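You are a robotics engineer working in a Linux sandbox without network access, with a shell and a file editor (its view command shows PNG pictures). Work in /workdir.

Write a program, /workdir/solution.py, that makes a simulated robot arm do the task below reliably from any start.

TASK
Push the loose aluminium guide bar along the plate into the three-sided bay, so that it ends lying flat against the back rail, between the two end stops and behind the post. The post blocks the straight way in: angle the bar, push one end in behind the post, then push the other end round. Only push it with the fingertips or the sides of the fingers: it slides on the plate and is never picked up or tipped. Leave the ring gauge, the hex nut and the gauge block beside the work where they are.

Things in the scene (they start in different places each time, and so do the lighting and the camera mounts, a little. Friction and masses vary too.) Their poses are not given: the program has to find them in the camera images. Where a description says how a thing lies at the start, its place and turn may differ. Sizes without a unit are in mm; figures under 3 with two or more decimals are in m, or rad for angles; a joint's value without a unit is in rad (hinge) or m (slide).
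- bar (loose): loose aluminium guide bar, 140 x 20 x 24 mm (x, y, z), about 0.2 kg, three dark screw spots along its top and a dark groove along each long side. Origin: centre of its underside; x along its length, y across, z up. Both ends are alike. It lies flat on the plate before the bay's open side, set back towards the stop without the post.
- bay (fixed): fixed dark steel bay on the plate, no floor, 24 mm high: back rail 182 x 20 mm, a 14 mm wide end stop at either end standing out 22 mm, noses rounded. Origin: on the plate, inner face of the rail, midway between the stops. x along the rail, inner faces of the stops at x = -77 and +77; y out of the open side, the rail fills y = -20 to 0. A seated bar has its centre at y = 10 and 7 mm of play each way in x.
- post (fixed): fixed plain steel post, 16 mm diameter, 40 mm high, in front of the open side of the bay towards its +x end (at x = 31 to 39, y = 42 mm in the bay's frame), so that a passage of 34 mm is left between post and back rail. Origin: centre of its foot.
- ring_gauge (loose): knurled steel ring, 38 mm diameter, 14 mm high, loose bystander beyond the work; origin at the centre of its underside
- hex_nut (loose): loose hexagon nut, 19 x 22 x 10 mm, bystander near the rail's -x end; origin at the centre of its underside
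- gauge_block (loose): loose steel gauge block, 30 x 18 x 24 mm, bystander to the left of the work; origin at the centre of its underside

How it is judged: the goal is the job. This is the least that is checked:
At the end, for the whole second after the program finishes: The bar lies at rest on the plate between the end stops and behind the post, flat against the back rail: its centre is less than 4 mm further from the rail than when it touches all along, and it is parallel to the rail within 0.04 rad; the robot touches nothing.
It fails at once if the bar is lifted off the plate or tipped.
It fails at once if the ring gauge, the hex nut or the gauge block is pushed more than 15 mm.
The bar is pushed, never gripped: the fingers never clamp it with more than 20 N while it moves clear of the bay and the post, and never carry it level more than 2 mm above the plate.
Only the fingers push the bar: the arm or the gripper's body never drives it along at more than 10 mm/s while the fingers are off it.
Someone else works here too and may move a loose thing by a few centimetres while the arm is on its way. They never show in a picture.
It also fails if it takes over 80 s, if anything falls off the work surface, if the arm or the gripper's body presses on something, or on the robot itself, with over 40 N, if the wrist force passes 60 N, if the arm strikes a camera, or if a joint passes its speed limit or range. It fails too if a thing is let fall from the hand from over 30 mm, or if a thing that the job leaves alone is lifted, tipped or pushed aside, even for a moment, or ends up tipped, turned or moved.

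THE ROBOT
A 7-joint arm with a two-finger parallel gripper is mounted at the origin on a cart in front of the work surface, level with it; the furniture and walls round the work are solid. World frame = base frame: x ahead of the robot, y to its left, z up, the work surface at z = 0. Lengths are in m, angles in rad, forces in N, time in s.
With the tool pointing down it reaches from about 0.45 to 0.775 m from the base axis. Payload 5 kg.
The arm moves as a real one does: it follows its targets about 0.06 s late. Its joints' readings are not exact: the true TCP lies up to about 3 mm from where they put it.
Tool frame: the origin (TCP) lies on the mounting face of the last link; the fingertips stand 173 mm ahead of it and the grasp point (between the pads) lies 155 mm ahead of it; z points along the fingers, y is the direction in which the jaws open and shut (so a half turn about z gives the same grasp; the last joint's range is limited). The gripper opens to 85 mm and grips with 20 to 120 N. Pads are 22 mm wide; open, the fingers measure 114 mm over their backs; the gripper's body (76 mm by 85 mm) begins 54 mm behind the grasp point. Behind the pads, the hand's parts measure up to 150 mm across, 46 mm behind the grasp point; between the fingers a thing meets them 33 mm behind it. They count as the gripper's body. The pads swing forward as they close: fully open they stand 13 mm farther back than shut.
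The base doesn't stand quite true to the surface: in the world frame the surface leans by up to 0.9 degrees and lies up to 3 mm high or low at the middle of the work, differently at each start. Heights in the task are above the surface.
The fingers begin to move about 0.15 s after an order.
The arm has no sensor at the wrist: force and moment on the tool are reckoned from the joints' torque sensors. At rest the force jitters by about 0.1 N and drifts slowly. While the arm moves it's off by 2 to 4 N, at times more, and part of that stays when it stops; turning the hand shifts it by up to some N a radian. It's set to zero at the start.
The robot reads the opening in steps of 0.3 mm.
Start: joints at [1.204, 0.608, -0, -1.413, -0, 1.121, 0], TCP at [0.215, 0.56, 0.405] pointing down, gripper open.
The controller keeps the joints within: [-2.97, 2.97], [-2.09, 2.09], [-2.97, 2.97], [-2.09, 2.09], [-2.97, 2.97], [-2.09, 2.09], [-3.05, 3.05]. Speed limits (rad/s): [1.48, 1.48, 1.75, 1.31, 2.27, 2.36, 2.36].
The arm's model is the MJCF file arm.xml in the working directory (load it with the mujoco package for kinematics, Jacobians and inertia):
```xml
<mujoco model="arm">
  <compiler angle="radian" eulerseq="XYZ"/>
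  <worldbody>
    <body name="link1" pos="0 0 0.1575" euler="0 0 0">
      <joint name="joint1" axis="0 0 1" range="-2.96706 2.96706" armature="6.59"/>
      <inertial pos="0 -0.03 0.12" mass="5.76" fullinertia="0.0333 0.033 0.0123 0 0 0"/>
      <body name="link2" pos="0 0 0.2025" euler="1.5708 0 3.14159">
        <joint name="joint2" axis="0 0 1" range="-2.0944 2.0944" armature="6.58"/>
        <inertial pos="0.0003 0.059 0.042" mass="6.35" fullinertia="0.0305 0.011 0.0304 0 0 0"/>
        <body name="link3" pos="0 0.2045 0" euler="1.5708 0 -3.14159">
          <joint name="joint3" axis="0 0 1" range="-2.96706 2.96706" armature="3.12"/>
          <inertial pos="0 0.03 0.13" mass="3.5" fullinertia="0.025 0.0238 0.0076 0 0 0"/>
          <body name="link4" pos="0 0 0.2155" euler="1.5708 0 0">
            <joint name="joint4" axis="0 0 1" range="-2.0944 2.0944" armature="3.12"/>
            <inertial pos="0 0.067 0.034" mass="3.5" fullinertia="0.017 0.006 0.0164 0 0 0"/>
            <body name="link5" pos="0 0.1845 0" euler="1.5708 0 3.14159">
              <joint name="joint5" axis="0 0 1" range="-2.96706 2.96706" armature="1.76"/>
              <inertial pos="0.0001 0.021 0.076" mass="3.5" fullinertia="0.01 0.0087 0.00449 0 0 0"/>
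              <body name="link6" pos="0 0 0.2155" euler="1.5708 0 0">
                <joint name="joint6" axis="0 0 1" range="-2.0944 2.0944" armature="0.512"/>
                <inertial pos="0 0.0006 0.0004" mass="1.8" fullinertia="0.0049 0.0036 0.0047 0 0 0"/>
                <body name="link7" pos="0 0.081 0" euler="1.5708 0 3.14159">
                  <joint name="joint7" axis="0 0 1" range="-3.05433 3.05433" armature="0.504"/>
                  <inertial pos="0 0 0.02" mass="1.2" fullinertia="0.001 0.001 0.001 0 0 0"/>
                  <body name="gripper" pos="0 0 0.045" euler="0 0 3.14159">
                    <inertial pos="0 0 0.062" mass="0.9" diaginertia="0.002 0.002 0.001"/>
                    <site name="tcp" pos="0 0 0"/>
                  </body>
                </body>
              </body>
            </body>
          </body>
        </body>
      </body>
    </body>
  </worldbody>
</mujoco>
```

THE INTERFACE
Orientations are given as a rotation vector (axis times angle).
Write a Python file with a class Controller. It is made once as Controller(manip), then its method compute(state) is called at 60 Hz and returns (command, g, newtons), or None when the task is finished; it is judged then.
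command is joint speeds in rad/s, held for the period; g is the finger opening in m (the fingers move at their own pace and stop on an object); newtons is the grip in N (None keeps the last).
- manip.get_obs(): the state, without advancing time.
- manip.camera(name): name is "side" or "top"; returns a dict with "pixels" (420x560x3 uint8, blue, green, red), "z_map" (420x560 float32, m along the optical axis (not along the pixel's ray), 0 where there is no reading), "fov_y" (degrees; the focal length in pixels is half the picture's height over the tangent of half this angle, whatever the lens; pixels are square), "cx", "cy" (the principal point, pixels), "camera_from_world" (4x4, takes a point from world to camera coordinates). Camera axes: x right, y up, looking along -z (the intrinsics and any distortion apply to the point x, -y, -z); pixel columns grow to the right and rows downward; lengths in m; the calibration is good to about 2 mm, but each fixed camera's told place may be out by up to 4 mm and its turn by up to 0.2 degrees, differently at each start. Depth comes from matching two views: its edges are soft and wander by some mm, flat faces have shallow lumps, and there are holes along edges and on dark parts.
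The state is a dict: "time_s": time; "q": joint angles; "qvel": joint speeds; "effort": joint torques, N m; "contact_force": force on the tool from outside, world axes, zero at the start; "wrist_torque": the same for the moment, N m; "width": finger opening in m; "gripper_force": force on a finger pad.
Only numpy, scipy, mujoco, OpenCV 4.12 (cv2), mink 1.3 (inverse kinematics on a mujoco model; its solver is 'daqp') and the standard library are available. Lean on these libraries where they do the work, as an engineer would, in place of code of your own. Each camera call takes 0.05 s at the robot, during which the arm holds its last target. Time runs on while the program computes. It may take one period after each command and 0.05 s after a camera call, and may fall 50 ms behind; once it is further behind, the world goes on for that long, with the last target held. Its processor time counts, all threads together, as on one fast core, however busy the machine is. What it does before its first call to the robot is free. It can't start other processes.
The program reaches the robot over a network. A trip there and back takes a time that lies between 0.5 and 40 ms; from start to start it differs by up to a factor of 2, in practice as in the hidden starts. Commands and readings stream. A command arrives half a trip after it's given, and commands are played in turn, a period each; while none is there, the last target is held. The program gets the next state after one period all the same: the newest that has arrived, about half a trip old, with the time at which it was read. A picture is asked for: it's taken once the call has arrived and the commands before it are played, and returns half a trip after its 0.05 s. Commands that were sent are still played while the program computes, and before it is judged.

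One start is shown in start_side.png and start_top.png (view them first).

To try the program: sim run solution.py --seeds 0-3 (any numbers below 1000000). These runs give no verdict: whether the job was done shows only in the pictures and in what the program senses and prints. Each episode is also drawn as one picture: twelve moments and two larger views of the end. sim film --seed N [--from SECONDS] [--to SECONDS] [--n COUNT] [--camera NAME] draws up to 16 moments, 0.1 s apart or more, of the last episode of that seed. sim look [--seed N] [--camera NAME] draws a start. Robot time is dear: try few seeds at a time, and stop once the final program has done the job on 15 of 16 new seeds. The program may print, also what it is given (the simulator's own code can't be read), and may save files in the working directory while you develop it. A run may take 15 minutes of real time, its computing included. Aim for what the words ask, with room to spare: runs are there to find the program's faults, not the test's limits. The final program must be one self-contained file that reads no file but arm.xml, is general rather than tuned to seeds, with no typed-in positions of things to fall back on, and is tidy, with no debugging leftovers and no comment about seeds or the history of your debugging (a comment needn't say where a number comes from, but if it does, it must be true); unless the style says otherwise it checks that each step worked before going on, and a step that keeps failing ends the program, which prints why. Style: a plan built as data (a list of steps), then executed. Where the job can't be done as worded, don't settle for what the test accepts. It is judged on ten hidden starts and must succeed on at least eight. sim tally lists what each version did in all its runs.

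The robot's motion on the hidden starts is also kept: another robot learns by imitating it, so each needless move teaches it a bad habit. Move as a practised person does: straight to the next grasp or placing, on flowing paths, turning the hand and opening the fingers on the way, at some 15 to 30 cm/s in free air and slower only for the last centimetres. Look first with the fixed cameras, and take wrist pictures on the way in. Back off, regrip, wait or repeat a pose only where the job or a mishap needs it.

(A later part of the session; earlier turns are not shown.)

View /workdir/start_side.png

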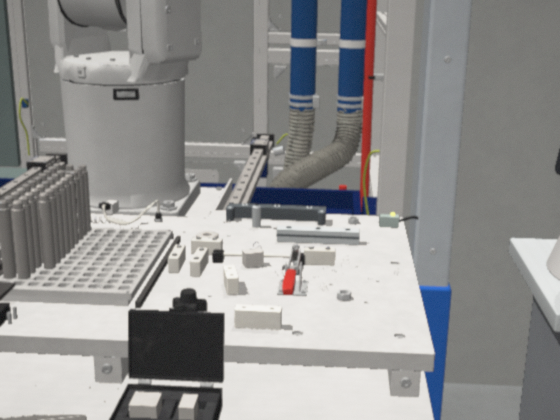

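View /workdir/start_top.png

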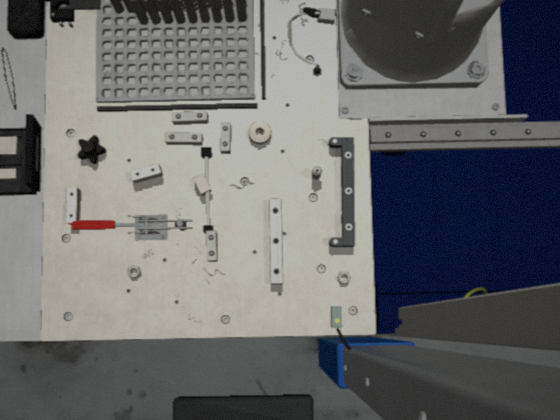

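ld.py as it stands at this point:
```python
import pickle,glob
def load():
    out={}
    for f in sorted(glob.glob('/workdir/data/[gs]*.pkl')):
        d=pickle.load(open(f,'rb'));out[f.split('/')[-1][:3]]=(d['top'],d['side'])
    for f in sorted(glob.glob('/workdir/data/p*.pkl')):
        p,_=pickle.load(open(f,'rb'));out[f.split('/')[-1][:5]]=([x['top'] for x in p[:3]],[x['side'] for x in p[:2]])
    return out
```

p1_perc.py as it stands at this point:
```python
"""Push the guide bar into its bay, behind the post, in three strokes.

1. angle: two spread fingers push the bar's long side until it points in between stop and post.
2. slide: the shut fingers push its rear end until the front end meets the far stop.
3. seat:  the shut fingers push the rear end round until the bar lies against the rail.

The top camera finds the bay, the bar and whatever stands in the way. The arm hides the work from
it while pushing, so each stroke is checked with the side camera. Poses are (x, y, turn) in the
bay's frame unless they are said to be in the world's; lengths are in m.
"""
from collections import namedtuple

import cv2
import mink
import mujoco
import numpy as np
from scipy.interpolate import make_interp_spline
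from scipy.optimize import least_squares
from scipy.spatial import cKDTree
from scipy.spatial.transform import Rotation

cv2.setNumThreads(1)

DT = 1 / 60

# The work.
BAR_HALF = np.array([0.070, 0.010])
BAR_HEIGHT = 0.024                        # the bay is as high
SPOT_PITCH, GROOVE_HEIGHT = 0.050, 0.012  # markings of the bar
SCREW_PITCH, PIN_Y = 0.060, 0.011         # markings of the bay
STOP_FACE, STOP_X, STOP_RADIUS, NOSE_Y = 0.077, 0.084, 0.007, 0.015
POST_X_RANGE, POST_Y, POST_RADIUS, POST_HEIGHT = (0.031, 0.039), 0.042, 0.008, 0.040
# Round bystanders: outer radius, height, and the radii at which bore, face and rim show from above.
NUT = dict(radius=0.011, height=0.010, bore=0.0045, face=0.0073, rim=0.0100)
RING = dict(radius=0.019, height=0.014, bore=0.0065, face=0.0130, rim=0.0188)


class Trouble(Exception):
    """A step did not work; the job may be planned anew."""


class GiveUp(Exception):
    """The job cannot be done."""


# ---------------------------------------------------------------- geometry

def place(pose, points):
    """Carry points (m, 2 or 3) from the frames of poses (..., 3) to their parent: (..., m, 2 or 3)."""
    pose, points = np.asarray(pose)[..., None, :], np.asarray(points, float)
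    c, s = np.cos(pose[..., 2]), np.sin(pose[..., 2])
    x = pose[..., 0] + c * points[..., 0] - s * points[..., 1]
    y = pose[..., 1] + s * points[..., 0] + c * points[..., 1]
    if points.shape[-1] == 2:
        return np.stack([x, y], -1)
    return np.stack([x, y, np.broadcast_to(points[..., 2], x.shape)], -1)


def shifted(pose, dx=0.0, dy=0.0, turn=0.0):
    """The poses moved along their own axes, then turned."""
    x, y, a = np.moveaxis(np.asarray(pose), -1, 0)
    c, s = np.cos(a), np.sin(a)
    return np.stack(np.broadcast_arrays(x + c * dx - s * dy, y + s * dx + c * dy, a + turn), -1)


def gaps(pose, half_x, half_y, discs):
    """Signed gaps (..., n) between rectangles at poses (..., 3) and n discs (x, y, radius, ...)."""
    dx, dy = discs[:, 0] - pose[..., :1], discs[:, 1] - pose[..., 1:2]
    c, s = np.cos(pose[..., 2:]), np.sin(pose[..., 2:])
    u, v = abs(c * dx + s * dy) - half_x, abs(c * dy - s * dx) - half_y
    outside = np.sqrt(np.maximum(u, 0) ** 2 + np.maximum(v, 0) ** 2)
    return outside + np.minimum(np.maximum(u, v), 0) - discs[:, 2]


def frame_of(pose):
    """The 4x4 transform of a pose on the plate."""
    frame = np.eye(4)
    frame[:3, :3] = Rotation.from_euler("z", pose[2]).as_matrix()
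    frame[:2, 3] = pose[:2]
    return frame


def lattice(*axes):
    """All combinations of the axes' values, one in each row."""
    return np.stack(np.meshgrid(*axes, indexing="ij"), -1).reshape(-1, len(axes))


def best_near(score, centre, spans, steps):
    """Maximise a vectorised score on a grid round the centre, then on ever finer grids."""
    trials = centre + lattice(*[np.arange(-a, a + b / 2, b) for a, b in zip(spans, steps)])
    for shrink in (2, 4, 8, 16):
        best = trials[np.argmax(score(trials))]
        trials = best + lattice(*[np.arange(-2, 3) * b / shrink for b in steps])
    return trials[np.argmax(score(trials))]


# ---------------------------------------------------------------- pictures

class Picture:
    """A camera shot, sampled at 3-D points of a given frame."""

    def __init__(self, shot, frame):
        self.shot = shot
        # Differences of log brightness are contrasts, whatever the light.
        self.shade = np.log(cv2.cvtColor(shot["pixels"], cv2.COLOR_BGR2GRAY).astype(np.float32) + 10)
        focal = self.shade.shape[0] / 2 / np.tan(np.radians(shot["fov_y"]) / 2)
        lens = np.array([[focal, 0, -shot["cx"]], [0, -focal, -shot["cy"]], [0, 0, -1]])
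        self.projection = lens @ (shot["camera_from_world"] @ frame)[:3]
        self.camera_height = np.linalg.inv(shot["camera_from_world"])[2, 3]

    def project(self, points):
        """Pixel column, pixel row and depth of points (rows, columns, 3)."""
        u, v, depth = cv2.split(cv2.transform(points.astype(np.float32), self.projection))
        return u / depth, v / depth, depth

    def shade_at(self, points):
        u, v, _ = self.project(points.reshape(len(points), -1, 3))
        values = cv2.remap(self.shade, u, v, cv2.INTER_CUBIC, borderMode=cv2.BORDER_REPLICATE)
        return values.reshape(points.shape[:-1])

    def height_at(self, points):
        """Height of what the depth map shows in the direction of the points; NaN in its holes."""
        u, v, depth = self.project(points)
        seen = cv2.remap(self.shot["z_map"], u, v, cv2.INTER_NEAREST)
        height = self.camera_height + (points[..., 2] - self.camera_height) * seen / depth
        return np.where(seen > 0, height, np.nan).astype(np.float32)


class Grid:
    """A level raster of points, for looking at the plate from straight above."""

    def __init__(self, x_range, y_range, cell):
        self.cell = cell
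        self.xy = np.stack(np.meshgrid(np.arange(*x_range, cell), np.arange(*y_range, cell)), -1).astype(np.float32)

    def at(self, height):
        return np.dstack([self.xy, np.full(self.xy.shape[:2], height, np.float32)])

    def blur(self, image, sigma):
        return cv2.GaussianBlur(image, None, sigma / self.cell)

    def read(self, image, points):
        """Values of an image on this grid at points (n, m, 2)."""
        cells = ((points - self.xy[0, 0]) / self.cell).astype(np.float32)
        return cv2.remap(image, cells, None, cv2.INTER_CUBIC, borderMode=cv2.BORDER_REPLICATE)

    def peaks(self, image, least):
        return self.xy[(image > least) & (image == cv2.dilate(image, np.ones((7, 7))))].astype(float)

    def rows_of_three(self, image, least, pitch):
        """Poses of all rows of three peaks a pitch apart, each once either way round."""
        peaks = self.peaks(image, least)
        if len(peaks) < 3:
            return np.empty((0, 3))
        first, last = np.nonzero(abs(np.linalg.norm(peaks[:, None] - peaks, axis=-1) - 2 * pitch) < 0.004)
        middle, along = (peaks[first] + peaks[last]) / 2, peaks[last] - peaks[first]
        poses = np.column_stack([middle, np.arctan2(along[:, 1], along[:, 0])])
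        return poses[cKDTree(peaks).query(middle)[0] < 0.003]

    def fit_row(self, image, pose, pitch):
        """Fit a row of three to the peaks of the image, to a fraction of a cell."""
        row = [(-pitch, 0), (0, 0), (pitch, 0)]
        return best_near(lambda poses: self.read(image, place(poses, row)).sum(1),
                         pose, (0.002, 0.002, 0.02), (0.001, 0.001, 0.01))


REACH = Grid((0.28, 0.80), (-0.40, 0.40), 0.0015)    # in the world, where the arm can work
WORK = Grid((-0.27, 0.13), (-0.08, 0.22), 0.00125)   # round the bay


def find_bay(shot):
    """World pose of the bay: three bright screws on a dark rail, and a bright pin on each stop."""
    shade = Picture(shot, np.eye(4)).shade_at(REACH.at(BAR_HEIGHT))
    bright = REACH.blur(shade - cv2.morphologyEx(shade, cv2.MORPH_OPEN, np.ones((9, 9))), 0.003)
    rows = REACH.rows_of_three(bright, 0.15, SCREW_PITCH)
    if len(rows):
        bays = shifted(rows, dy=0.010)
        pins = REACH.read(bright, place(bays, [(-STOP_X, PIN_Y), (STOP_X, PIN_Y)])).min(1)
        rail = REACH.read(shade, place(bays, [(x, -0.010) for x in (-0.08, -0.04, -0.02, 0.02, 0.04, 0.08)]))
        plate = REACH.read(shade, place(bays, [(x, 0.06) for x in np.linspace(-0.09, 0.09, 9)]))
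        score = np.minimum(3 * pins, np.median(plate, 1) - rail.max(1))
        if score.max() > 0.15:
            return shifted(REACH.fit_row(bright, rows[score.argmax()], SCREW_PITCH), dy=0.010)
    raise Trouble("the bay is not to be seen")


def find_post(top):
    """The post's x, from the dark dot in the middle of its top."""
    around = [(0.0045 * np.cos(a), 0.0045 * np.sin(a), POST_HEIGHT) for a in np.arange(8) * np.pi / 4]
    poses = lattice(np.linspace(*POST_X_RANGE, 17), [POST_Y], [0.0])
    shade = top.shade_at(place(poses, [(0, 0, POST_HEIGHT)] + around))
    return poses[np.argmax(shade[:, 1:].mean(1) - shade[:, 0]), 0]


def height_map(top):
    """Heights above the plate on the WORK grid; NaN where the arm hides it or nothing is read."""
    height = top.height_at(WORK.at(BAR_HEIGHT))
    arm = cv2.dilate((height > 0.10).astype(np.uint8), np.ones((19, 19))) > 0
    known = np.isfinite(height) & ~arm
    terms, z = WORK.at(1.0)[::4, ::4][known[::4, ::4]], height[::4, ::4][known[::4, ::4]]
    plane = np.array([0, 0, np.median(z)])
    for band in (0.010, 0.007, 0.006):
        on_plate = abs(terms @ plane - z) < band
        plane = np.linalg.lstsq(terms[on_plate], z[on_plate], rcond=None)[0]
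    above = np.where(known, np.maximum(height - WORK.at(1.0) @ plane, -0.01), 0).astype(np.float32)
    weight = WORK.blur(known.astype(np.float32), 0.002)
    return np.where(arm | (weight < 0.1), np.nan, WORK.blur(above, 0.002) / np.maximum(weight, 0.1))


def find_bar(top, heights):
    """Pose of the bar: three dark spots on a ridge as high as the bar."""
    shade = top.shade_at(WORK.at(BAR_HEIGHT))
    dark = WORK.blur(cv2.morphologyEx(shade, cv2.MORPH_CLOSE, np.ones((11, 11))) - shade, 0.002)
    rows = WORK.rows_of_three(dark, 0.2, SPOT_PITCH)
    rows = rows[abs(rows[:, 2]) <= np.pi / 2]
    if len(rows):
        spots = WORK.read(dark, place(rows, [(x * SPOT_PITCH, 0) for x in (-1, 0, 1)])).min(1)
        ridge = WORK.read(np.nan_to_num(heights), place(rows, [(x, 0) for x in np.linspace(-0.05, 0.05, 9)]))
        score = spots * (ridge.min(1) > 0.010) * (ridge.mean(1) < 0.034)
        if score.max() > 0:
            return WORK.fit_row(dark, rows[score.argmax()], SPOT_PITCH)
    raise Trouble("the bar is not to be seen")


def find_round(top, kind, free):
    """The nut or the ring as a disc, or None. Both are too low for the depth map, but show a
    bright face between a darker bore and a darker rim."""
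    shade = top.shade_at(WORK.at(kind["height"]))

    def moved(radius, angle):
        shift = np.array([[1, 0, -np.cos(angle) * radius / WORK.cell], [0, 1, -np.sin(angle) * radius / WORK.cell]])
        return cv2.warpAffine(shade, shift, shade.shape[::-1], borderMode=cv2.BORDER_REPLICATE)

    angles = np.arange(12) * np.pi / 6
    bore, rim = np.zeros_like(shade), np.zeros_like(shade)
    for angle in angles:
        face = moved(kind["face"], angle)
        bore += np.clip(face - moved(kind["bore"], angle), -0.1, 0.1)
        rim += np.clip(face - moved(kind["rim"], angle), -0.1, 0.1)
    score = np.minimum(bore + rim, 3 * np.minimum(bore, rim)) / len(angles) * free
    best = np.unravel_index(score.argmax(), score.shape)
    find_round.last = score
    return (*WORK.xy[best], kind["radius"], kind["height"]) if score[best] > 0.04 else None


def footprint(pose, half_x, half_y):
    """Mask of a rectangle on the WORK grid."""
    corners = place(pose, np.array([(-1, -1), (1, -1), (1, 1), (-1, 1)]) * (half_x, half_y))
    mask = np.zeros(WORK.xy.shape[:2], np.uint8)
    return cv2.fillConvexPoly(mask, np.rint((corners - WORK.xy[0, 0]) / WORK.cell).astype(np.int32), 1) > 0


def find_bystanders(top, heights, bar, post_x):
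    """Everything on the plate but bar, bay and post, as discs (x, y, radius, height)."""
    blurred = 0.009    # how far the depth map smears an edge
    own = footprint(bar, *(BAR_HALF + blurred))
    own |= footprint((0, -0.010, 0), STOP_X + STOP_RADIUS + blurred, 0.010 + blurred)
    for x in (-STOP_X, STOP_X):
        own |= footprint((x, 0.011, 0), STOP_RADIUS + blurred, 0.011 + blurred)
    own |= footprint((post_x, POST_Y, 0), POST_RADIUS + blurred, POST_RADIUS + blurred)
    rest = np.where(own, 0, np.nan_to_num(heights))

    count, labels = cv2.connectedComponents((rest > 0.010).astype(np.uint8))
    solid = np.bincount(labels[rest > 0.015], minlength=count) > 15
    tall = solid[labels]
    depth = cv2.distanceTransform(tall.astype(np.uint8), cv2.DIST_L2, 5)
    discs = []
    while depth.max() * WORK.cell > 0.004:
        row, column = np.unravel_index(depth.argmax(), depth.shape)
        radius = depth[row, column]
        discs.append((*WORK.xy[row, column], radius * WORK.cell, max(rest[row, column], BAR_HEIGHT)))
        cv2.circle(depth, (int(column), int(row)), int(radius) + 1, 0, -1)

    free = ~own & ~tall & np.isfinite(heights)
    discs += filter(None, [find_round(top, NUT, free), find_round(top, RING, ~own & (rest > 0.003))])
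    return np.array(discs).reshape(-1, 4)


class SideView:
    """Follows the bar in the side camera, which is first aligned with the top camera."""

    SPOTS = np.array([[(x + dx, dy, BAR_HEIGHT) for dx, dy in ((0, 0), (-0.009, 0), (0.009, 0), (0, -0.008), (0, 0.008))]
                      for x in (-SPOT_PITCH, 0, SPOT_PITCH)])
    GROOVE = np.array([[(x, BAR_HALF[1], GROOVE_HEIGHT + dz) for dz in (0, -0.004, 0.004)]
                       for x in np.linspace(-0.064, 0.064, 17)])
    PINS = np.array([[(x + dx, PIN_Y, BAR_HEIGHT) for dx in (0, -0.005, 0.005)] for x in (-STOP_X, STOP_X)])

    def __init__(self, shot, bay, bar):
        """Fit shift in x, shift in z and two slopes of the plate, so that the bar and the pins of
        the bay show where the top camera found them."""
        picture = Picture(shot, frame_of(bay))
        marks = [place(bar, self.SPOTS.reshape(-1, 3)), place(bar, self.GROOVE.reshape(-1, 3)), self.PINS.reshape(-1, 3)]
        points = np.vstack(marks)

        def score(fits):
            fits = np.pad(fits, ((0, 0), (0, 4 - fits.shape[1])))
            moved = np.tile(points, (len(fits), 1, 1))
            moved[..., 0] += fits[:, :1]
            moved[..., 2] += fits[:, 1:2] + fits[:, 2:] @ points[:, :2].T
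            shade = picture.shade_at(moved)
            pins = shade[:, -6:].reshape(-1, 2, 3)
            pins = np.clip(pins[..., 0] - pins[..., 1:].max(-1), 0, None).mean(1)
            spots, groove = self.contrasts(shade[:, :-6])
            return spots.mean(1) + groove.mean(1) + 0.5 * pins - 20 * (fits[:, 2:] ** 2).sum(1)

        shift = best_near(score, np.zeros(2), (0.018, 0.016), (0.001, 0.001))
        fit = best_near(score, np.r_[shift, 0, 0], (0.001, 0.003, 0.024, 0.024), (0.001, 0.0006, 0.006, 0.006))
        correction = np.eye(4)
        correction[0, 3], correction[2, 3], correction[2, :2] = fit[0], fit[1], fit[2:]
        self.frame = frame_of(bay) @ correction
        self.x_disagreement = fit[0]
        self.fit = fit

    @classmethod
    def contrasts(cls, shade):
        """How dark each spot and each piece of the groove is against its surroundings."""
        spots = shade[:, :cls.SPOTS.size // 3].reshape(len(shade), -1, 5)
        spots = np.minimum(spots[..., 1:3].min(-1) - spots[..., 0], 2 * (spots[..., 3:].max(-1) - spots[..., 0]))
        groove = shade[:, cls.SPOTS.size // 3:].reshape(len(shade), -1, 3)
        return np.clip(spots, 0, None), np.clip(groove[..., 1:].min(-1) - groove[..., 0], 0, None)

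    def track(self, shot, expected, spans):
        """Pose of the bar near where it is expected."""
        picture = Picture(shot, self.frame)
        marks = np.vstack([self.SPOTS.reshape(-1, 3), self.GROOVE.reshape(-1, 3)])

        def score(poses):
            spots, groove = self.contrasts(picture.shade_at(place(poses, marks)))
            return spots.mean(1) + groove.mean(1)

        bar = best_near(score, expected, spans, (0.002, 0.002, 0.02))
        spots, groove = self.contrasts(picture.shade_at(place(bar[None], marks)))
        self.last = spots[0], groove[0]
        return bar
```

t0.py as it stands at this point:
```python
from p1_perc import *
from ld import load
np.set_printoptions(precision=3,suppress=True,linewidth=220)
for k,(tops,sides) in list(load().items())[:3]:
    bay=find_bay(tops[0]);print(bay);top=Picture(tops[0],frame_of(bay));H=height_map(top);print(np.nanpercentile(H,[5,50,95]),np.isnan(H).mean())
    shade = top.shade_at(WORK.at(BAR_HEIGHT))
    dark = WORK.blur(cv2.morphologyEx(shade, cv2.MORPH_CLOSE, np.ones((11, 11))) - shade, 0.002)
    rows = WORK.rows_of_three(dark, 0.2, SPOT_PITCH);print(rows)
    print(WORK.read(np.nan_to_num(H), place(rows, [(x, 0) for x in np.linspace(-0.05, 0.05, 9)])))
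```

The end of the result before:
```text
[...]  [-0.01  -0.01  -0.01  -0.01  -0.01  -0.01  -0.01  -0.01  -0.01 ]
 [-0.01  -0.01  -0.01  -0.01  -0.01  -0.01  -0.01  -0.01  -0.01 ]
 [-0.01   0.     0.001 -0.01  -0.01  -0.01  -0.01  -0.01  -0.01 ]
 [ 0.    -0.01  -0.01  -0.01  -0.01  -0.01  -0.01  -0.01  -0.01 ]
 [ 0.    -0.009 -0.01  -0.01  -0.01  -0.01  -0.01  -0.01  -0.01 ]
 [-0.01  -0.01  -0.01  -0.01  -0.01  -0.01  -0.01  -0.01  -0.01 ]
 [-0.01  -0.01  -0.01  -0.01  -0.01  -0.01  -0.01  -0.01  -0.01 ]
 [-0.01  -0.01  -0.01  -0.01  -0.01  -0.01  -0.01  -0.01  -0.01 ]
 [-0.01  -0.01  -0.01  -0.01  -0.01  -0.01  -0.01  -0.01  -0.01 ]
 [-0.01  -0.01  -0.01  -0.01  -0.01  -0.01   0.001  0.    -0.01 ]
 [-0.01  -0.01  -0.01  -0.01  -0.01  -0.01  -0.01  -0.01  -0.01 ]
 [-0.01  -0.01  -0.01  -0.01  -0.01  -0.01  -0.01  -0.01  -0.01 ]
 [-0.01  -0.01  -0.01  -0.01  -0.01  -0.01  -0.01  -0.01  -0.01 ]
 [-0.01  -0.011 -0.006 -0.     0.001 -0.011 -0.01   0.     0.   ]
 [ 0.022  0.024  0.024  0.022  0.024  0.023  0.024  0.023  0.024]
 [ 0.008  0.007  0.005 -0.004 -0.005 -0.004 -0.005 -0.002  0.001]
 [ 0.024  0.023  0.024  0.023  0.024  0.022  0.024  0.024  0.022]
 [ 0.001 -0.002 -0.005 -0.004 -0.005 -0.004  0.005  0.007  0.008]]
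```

```bash
cd /workdir; python - <<'E'
s=open('p1_perc.py').read()
s=s.replace("astype(np.float32) + 10)","astype(np.float32) + 30)")
s=s.replace("""    shade = Picture(shot, np.eye(4)).shade_at(REACH.at(BAR_HEIGHT))
""","""    shade = Picture(shot, np.eye(4)).shade_at(REACH.at(BAR_HEIGHT))
    shade = np.exp(shade - np.percentile(shade[::4, ::4], 80))    # as a share of the plate's brightness
""")
s=s.replace("rows_of_three(bright, 0.15,","rows_of_three(bright, 0.06,")
s=s.replace("if score.max() > 0.15","if score.max() > 0.12")
s=s.replace("        if score.max() > 0.12","        find_bay.last=np.sort(score)[::-1][:2],REACH.read(bright,place(rows[score.argmax()][None],[(-.06,0),(0,0),(.06,0)])).min()\n        if score.max() > 0.12")
s=s.replace("        if score.max() > 0:","        find_bar.last=np.sort(score)[::-1][:2]\n        if score.max() > 0:")
open('p1_perc.py','w').write(s)
s=open('t1.py').read().replace("-10,0,255","-30,0,255").replace("    scenes[k]","    print('     ',find_bay.last,find_bar.last)\n    scenes[k]")
open('t1.py','w').write(s)
E
rm a.png; OMP_NUM_THREADS=1 python t1.py
```

```text
g0_ bay [ 557.05 -150.68    5.82] bar [-82.31 109.44   8.11] post 33.0 fit [ 1.25  1.16 -0.69  1.01] err [0.63 0.13 0.57] [0.52 0.47 0.46] 0.31 nut [0.12 0.12 0.11] 25 [ 26 110  49  18]
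      (array([0.5 , 0.09], dtype=float32), np.float32(0.23275225)) [0.79 0.  ]
g1_ bay [ 596.53 -191.04   -5.17] bar [-98.25 101.63   2.58] post 35.5 fit [ 2.06 -8.96  0.09  1.2 ] err [-0.25  0.   -0.43] [0.5  0.45 0.47] 0.36 nut [0.11 0.11 0.11] 24 [21 97 42 17]
      (array([0.49, 0.06], dtype=float32), np.float32(0.26601955)) [0.75]
g2_ bay [ 593.74 -204.67   -5.68] bar [-71.12 107.69  10.78] post 36.5 fit [-3.62 -5.77 -0.56  1.07] err [-0.13  0.   -0.29] [0.49 0.52 0.5 ] 0.36 nut [0.12 0.1  0.1 ] 17 [19 92 47 15]
      (array([0.47, 0.04], dtype=float32), np.float32(0.30010116)) [0.82 0.  ]
g3_ bay [ 532.34 -160.56    0.57] bar [-95.87 111.44  -3.5 ] post 31.0 fit [-1.56  0.36  1.01  0.58] err [ 1.13 -0.13 -0.72] [0.65 0.5  0.42] 0.31 nut [0.09 0.09 0.09] 22 [ 21 102  43  17]
      (array([0.57, 0.05], dtype=float32), np.float32(0.2582134)) [0.81]
g4_ bay [ 618.98 -202.26   -2.4 ] bar [-97.    97.06   5.24] post 31.5 fit [ 2.13 -2.91 -0.21  1.22] err [-0.5   0.13 -0.5 ] [0.51 0.59 0.49] 0.33 nut [0.13 0.11 0.11] 24 [ 23 106  45  17]
      (array([0.51, 0.14], dtype=float32), np.float32(0.2765264)) [0.73 0.  ]
g5_ bay [ 556.68 -203.24   -5.71] bar [-94.69 113.62  14.63] post 34.5 fit [ 6.19 -1.7  -0.82  0.37] err [ 0.13 -0.13 -0.36] [0.49 0.51 0.5 ] 0.27 nut [0.14 0.12 0.12] 14 [22 98 42 16]
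      (array([0.5, 0.2], dtype=float32), np.float32(0.2482112)) [0.76 0.  ]
s12 bay [ 504.62 -193.52   -3.93] bar [-96.81 115.69 -17.13] post 32.0 fit [1.13 1.98 0.47 0.26] err [ 0.5   0.   -0.14] [0.61 0.51 0.5 ] 0.38 nut [0.13 0.11 0.11] 14 [21 95 43 18]
      (array([0.49, 0.09], dtype=float32), np.float32(0.2668115)) [0.77]
s13 bay [ 523.91 -190.38   -2.36] bar [-98.81 117.38  -7.87] post 32.5 fit [-3.62  1.   -0.56  0.8 ] err [-0.5   0.13  0.14] [0.64 0.48 0.65] 0.37 nut [0.11 0.1  0.1 ] 13 [21 92 45 17]
      (array([0.46, 0.09], dtype=float32), np.float32(0.28641325)) [0.68]
s15 bay [ 523.25 -152.35   -4.64] bar [-84.25 106.88   8.88] post 35.5 fit [-1.19 -4.81 -0.32  0.82] err [0.   0.   0.29] [0.61 0.57 0.63] 0.33 nut [0.09 0.09 0.07] 20 [24 97 41 18]
      (array([0.41, 0.12], dtype=float32), np.float32(0.21818182)) [0.55]
s17 bay [ 528.89 -167.13   -1.18] bar [-74.63 112.94  -8.88] post 33.0 fit [1.38 4.99 0.17 1.07] err [-0.38 -0.13 -0.14] [0.65 0.53 0.65] 0.39 nut [0.09 0.09 0.08] 21 [22 97 43 17]
      (array([0.49, 0.12], dtype=float32), np.float32(0.2815379)) [0.66 0.  ]
s20 bay [ 531.25 -187.38    0.74] bar [-59.5  112.06   4.33] post 34.0 fit [ 5.56  2.98  0.52 -0.04] err [-0.38  0.    0.  ] [0.51 0.47 0.49] 0.30 nut [0.1  0.09 0.08] 12 [21 97 44 18]
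      (array([0.44, 0.04], dtype=float32), np.float32(0.24908066)) [0.77]
s25 bay [ 600.54 -221.07   -1.67] bar [-68.75  98.     9.64] post 31.0 fit [ 1.13 -2.39 -0.77  0.54] err [-0.13  0.   -0.5 ] [0.47 0.48 0.42] 0.26 nut [0.16 0.11 0.09] 12 [22 96 43 18]
      (array([0.46, 0.07], dtype=float32), np.float32(0.23049328)) [0.62 0.  ]
s28 bay [ 529.43 -199.73   -4.97] bar [-61.75 108.44  -6.1 ] post 31.5 fit [-0.62  0.46  0.54  0.69] err [ 0.13  0.   -0.21] [0.51 0.47 0.49] 0.38 nut [0.12 0.11 0.11] 13 [23 96 45 18]
      (array([0.54, 0.16], dtype=float32), np.float32(0.31420642)) [0.81]
s31 bay [ 569.11 -189.44    0.11] bar [-92.81 119.31   2.76] post 36.5 fit [-8.44  3.98  0.88  0.77] err [ 0.5   0.25 -0.14] [0.52 0.46 0.6 ] 0.29 nut [0.11 0.1  0.1 ] 16 [ 23 102  44  17]
      (array([0.47, 0.1 ], dtype=float32), np.float32(0.24591711)) [0.7]
s36 bay [ 528.56 -186.38   -1.4 ] bar [-64.94 100.75  -5.61] post 36.5 fit [ 3.13  4.05 -0.6  -0.09] err [-0.13  0.    0.  ] [0.48 0.49 0.51] 0.26 nut [0.1  0.09 0.08] 14 [ 22 102  40  16]
      (array([0.44, 0.17], dtype=float32), np.float32(0.2327754)) [0.65]
s46 bay [ 547.9  -210.75    1.29] bar [-68.87 107.31  13.39] post 38.5 fit [-0.69 -4.36  0.11  0.09] err [0.   0.38 0.21] [0.39 0.44 0.49] 0.24 nut [0.11 0.1  0.1 ] 13 [ 23 105  44  16]
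      (array([0.45, 0.11], dtype=float32), np.float32(0.24236827)) [0.72 0.  ]
Traceback (most recent call last):
  File "/workdir/t1.py", line 8, in <module>
    bay=find_bay(tops[0]);t1=time.process_time();top=Picture(tops[0],frame_of(bay));H=height_map(top);bar=find_bar(top,H);px=find_post(top)
                                                                                                          ~~~~~~~~^^^^^^^
  File "/workdir/p1_perc.py", line 225, in find_bar
    raise Trouble("the bar is not to be seen")
p1_perc.Trouble: the bar is not to be seen
```

```bash
cd /workdir; sed -i "s/for k,(tops,sides) in list(load().items())\[:3\]/for k,(tops,sides) in [('s52',load()['s52'])]/; s/;print(rows)/;rows=rows[rows[:,1]>0];print(rows)/" t0.py; python t0.py
```

```text
[ 0.563 -0.217 -0.09 ]
[-0.01  -0.001  0.016] 0.040364583333333336
[[-0.097  0.102  0.239]
 [-0.097  0.102 -2.903]]
[[0.015 0.01  0.013 0.016 0.019 0.018 0.016 0.017 0.019]
 [0.019 0.017 0.016 0.018 0.019 0.016 0.013 0.01  0.015]]
```

```bash
cd /workdir; sed -i 's/(ridge.min(1) > 0.010) \* (ridge.mean(1) < 0.034)/(abs(np.median(ridge, 1) - BAR_HEIGHT) < 0.014)/' p1_perc.py; OMP_NUM_THREADS=1 python t1.py | tail -14
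```

View /workdir/a.png

```text
s52 bay [ 563.4  -217.42   -5.17] bar [-97.94 101.88  13.05] post 36.0 fit [ 0.31  0.39 -0.19  0.41] err [-0.25  0.13  0.  ] [0.45 0.48 0.5 ] 0.38 nut [0.15 0.13 0.11] 13 [ 21 100  46  18]
      (array([0.49, 0.07], dtype=float32), np.float32(0.30478653)) [0.84]
s57 bay [ 549.29 -200.76   -2.04] bar [-71.44 102.   -10.47] post 33.5 fit [-1.5   3.79  0.41  0.88] err [ 0.63 -0.13 -0.29] [0.53 0.48 0.44] 0.36 nut [0.13 0.12 0.11] 15 [ 21 101  43  17]
      (array([0.52, 0.07], dtype=float32), np.float32(0.28605202)) [0.78 0.  ]
p1063 bay [ 590.29 -209.52   -3.79] bar [-65.75 105.69  10.97] post 34.5 fit [ 0.88 -4.1  -0.88  1.01] err [-0.38 -0.25  0.14] [0.42 0.38 0.37] 0.23 nut [0.1  0.09 0.09] 19 [ 23 102  45  18]
      (array([0.48, 0.11], dtype=float32), np.float32(0.29993176)) [0.67 0.27]
p1064 bay [ 539.22 -217.73   -5.21] bar [-94.37 116.62  -4.59] post 32.0 fit [13.94 -1.29  0.37  0.19] err [-0.5   0.   -0.07] [0.41 0.39 0.39] 0.34 nut [0.12 0.12 0.12] 13 [21 98 44 17]
      (array([0.49, 0.06], dtype=float32), np.float32(0.29069948)) [0.8 0. ]
p1067 bay [ 504.62 -193.52   -3.93] bar [-96.81 115.69 -17.13] post 32.0 fit [1.13 2.03 0.56 0.3 ] err [ 0.38 -0.13  0.  ] [0.61 0.51 0.5 ] 0.39 nut [0.13 0.11 0.11] 14 [23 97 43 18]
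      (array([0.49, 0.09], dtype=float32), np.float32(0.2668115)) [0.77]
p1069 bay [ 523.91 -190.38   -2.36] bar [-98.81 117.38  -7.87] post 32.5 fit [-3.62  1.16 -0.54  0.71] err [-0.5   0.    0.29] [0.66 0.48 0.64] 0.36 nut [0.11 0.1  0.1 ] 13 [23 98 42 16]
      (array([0.46, 0.09], dtype=float32), np.float32(0.28641325)) [0.68]
p1097 bay [ 566.62 -170.52    3.95] bar [-72.13 105.62   8.7 ] post 35.5 fit [5.13 0.3  0.04 0.15] err [-0.25  0.    0.  ] [0.48 0.53 0.47] 0.35 nut [0.11 0.1  0.1 ] 19 [ 22 105  46  16]
      (array([0.55, 0.08], dtype=float32), np.float32(0.30203027)) [0.8 0. ]
```

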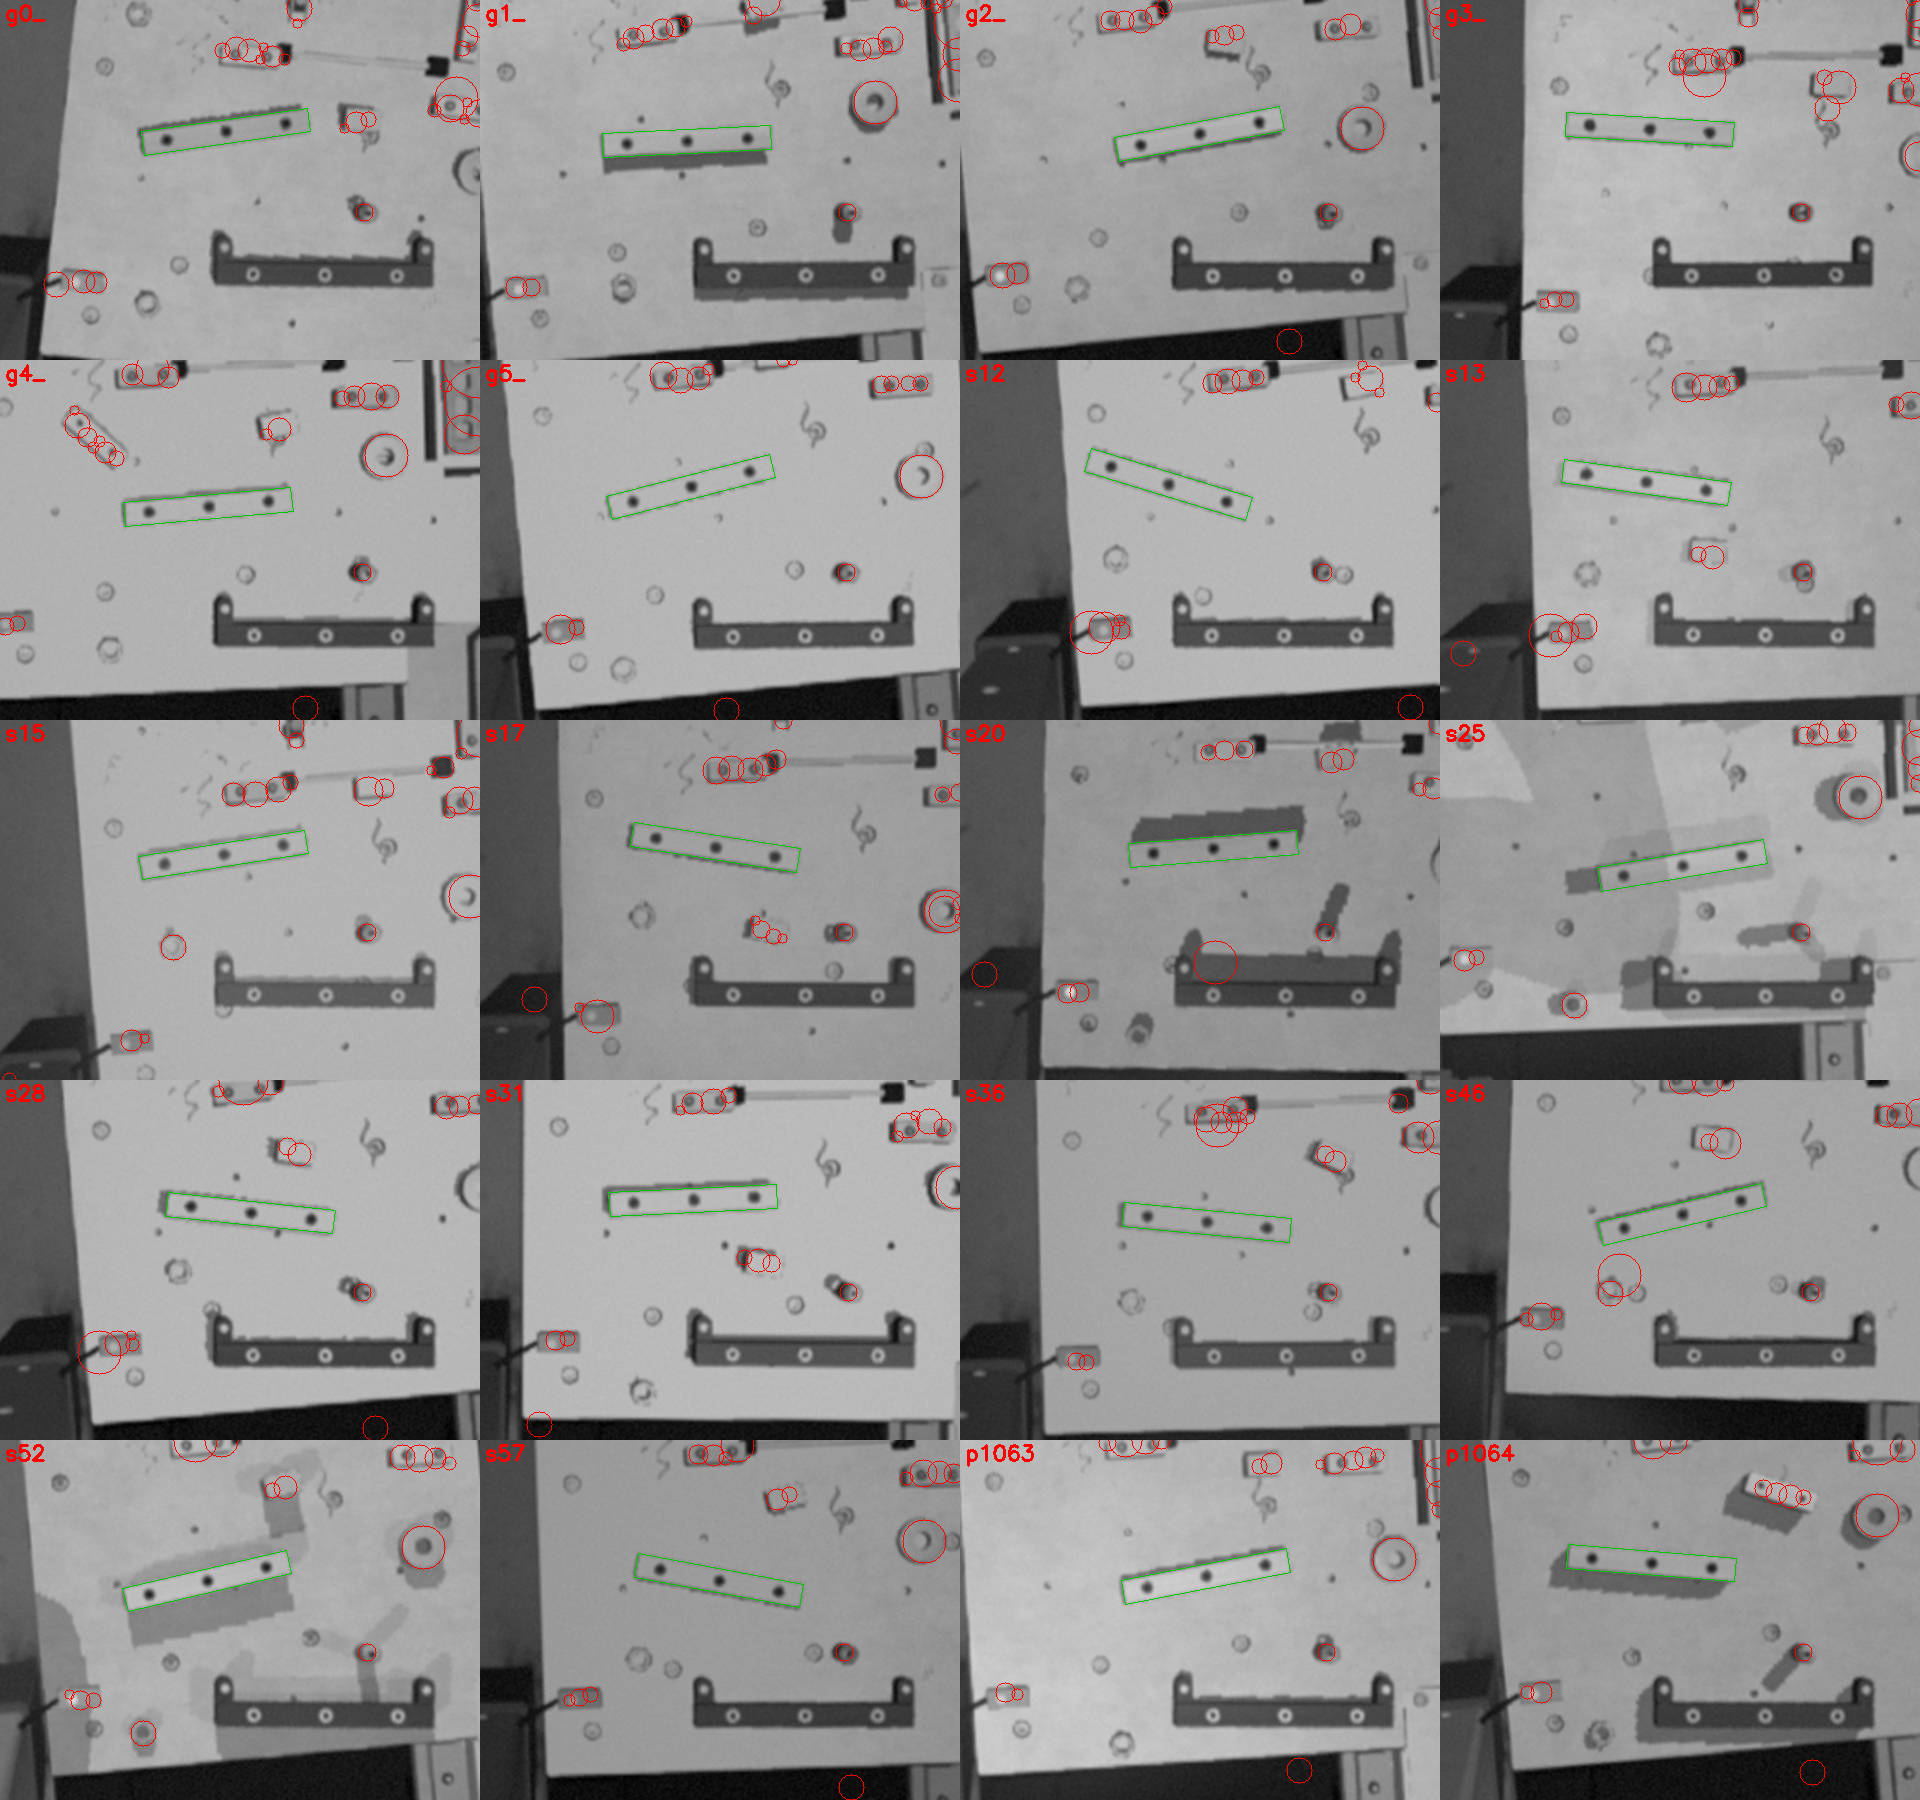

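```bash
cd /workdir; cat > t2.py <<'E'
import pickle
from p1_perc import *
from ld import load
np.set_printoptions(precision=2,suppress=True,linewidth=220)
sc=pickle.load(open('scenes.pkl','rb'));L=load()
lab=[(147,302),(623,288),(1077,288),(1659,345),(109,650),(623,669),(1116,559),(1587,574),(173,947),(642,916),(1139,1033),(1574,1005),(178,1271),(642,1392),(1131,1301),(1610,1293),(143,1733),(638,1659),(1121,1743),(1599,1734)]
rs=np.arange(0,.0145,.001);an=np.arange(24)*np.pi/12
print(rs*1e3);pins=[];gz=[];NL={}
for (k,(bay,bar,px,D)),(u,v) in zip(sc.items(),lab):
    top=Picture(L[k][0][0],frame_of(bay));c=np.array([-.27+(u%480)/1200,-.08+(359-v%360)/1200])
    pts=np.array([(r*np.cos(a),r*np.sin(a),.01) for r in rs for a in an])
    def f(p):
        s=top.shade_at(place(np.c_[p,p[:,0]*0],pts)).reshape(len(p),len(rs),-1);return np.clip(s[:,7]-s[:,10],-.1,.1).mean(1)+np.clip(s[:,7]-s[:,5],-.1,.1).mean(1)
    c=best_near(f,c,(.004,.004),(.001,.001));NL[k]=c
    s=top.shade_at(place([[*c,0]],pts)).reshape(len(rs),-1);print(k,c*1e3,(np.median(s,1)-np.median(s[-1]))*100)
    for x in(-.084,.084):
        pp=np.array([(0,0,.024)]+[(.002*np.cos(a),.002*np.sin(a),.024) for a in an[::3]])
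        pins.append(best_near(lambda p:top.shade_at(place(np.c_[p,p[:,0]*0],pp)).sum(1),np.array([x,.011]),(.002,.002),(.001,.001)))
    sv=SideView(L[k][1][0],bay,bar);pic=Picture(L[k][1][0],sv.frame);marks=place(bar,np.vstack([sv.SPOTS.reshape(-1,3),sv.GROOVE.reshape(-1,3)]))
    dz=np.arange(-.004,.004,.0001);a,b=sv.contrasts(pic.shade_at(marks+dz[:,None,None]*[0,0,1]));gz.append((dz[a.mean(1).argmax()],dz[b.mean(1).argmax()]))
pins=np.array(pins)*1e3;print(pins[::2].mean(0),pins[1::2].mean(0),pins[::2].std(0));gz=np.array(gz)*1e3;print(gz.mean(0),gz.std(0),np.diff(gz).T)
pickle.dump(NL,open('nuts.pkl','wb'))
E
python t2.py
```

```text
[ 0.  1.  2.  3.  4.  5.  6.  7.  8.  9. 10. 11. 12. 13. 14.]
g0_ [-146.    -27.81] [-23.62 -24.18 -26.36 -30.73 -24.59 -13.03  -6.69  -2.93  -2.57  -3.07  -1.5   -0.32  -0.37  -0.09   0.  ]
g1_ [-149.33  -20.02] [ -6.82  -7.15  -7.39 -13.03 -21.76 -24.83 -19.19 -15.23 -15.52 -20.8  -21.72 -13.5   -5.97  -1.92   0.  ]
g2_ [-174.25  -15.58] [-10.3  -12.26 -15.34 -16.47 -13.96 -12.1   -8.35  -3.01  -0.96  -1.43  -1.95  -0.84  -0.51  -0.06   0.  ]
g3_ [-91.38 -64.4 ] [-11.34 -12.37 -13.02 -15.23 -20.45 -10.92  -5.05  -5.35  -3.52  -0.37  -1.75  -0.27   0.12  -0.34   0.  ]
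g4_ [-177.42  -24.56] [  1.27   0.55  -0.82  -4.48  -8.84 -13.03 -11.32  -7.05  -6.23 -11.27 -11.46  -6.56  -2.32  -0.36   0.  ]
g5_ [-149.52  -40.9 ] [ -0.85  -0.26  -0.25  -1.66  -4.42  -8.88 -10.44  -6.73  -6.78 -11.11 -15.66 -11.33  -3.57  -0.83   0.  ]
s12 [-140.     52.02] [  0.57   0.9   -0.2   -2.48  -5.26  -7.37  -8.    -6.52  -8.64 -18.   -19.08 -10.96  -3.    -0.61   0.  ]
s13 [-151.69   35.52] [-10.91 -10.58 -11.64 -13.66 -15.1  -12.49  -7.66  -2.92  -2.05  -0.22  -0.95  -2.19  -1.07  -0.07   0.  ]
s15 [-126.27   29.69] [  0.79   0.44  -0.56  -2.36  -5.91 -10.11  -8.31  -4.95  -5.22 -11.03 -14.53 -10.62  -3.59  -1.04   0.  ]
s17 [-139.69   59.4 ] [ -7.63  -6.43  -9.6  -13.79 -12.77  -8.93  -5.66  -2.76  -2.52  -2.28  -4.42  -3.98  -2.2   -0.88   0.  ]
s20 [-121.77  -46.17] [-40.59 -40.45 -40.35 -39.98 -38.35 -30.06 -18.03 -10.77  -9.79 -11.2  -10.31  -4.29  -1.74  -0.86   0.  ]
s25 [-158.77  -19.02] [-30.99 -31.58 -33.55 -38.35 -35.64 -27.41 -14.99  -5.03  -2.97  -6.54  -9.44  -4.99  -3.58  -2.97   0.  ]
s28 [-119.54   58.88] [  1.11  -0.47  -2.47  -6.05 -12.78 -16.67 -14.48 -11.   -12.61 -17.28 -15.66  -8.69  -2.62  -0.42   0.  ]
s31 [-132.56  -43.52] [ -3.87  -8.39 -19.53 -31.52 -34.04 -21.66 -10.4   -6.83  -8.32 -13.45 -18.11 -12.61  -4.19  -0.19   0.  ]
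s36 [-126.06   33.75] [ -0.46   0.02   0.26  -1.24  -3.69  -5.9   -5.77  -6.28  -8.2  -13.48 -16.28  -8.55  -1.86   0.11   0.  ]
s46 [-128.33   41.35] [ -0.95  -0.04  -2.29  -7.09 -16.87 -20.61 -12.87  -6.26  -7.14 -13.5  -18.29 -15.2   -5.41  -1.04   0.  ]
s52 [-151.27  -24.88] [-35.42 -35.06 -34.96 -35.34 -32.26 -25.6  -15.56  -8.32  -7.26 -10.86 -14.02 -12.27  -6.86  -1.91   0.  ]
s57 [-136.9    35.73] [ -0.02   0.34  -0.19  -1.68  -4.77  -7.23  -8.94 -10.36 -14.24 -18.71 -17.5  -11.94  -3.78  -0.76   0.  ]
p1063 [-132.83  -28.21] [-14.06 -17.74 -24.71 -23.88 -17.23 -11.67  -6.64  -1.56   0.16  -0.39  -0.57  -1.09  -0.37  -0.29   0.  ]
p1064 [-133.69  -26.08] [-35.96 -36.66 -36.05 -36.95 -35.61 -24.88 -15.36 -10.02  -9.34 -12.99 -15.56 -10.65  -3.48  -0.68   0.  ]
[-83.99  12.05] [84.03 11.81] [0.66 0.81]
[-0.29  0.16] [0.16 0.09] [[1.  0.3 0.2 0.7 0.4 0.4 0.1 0.1 0.3 0.4 0.6 0.5 0.4 0.7 0.6 0.7 0.3 0.6 0.5 0.3]]
```

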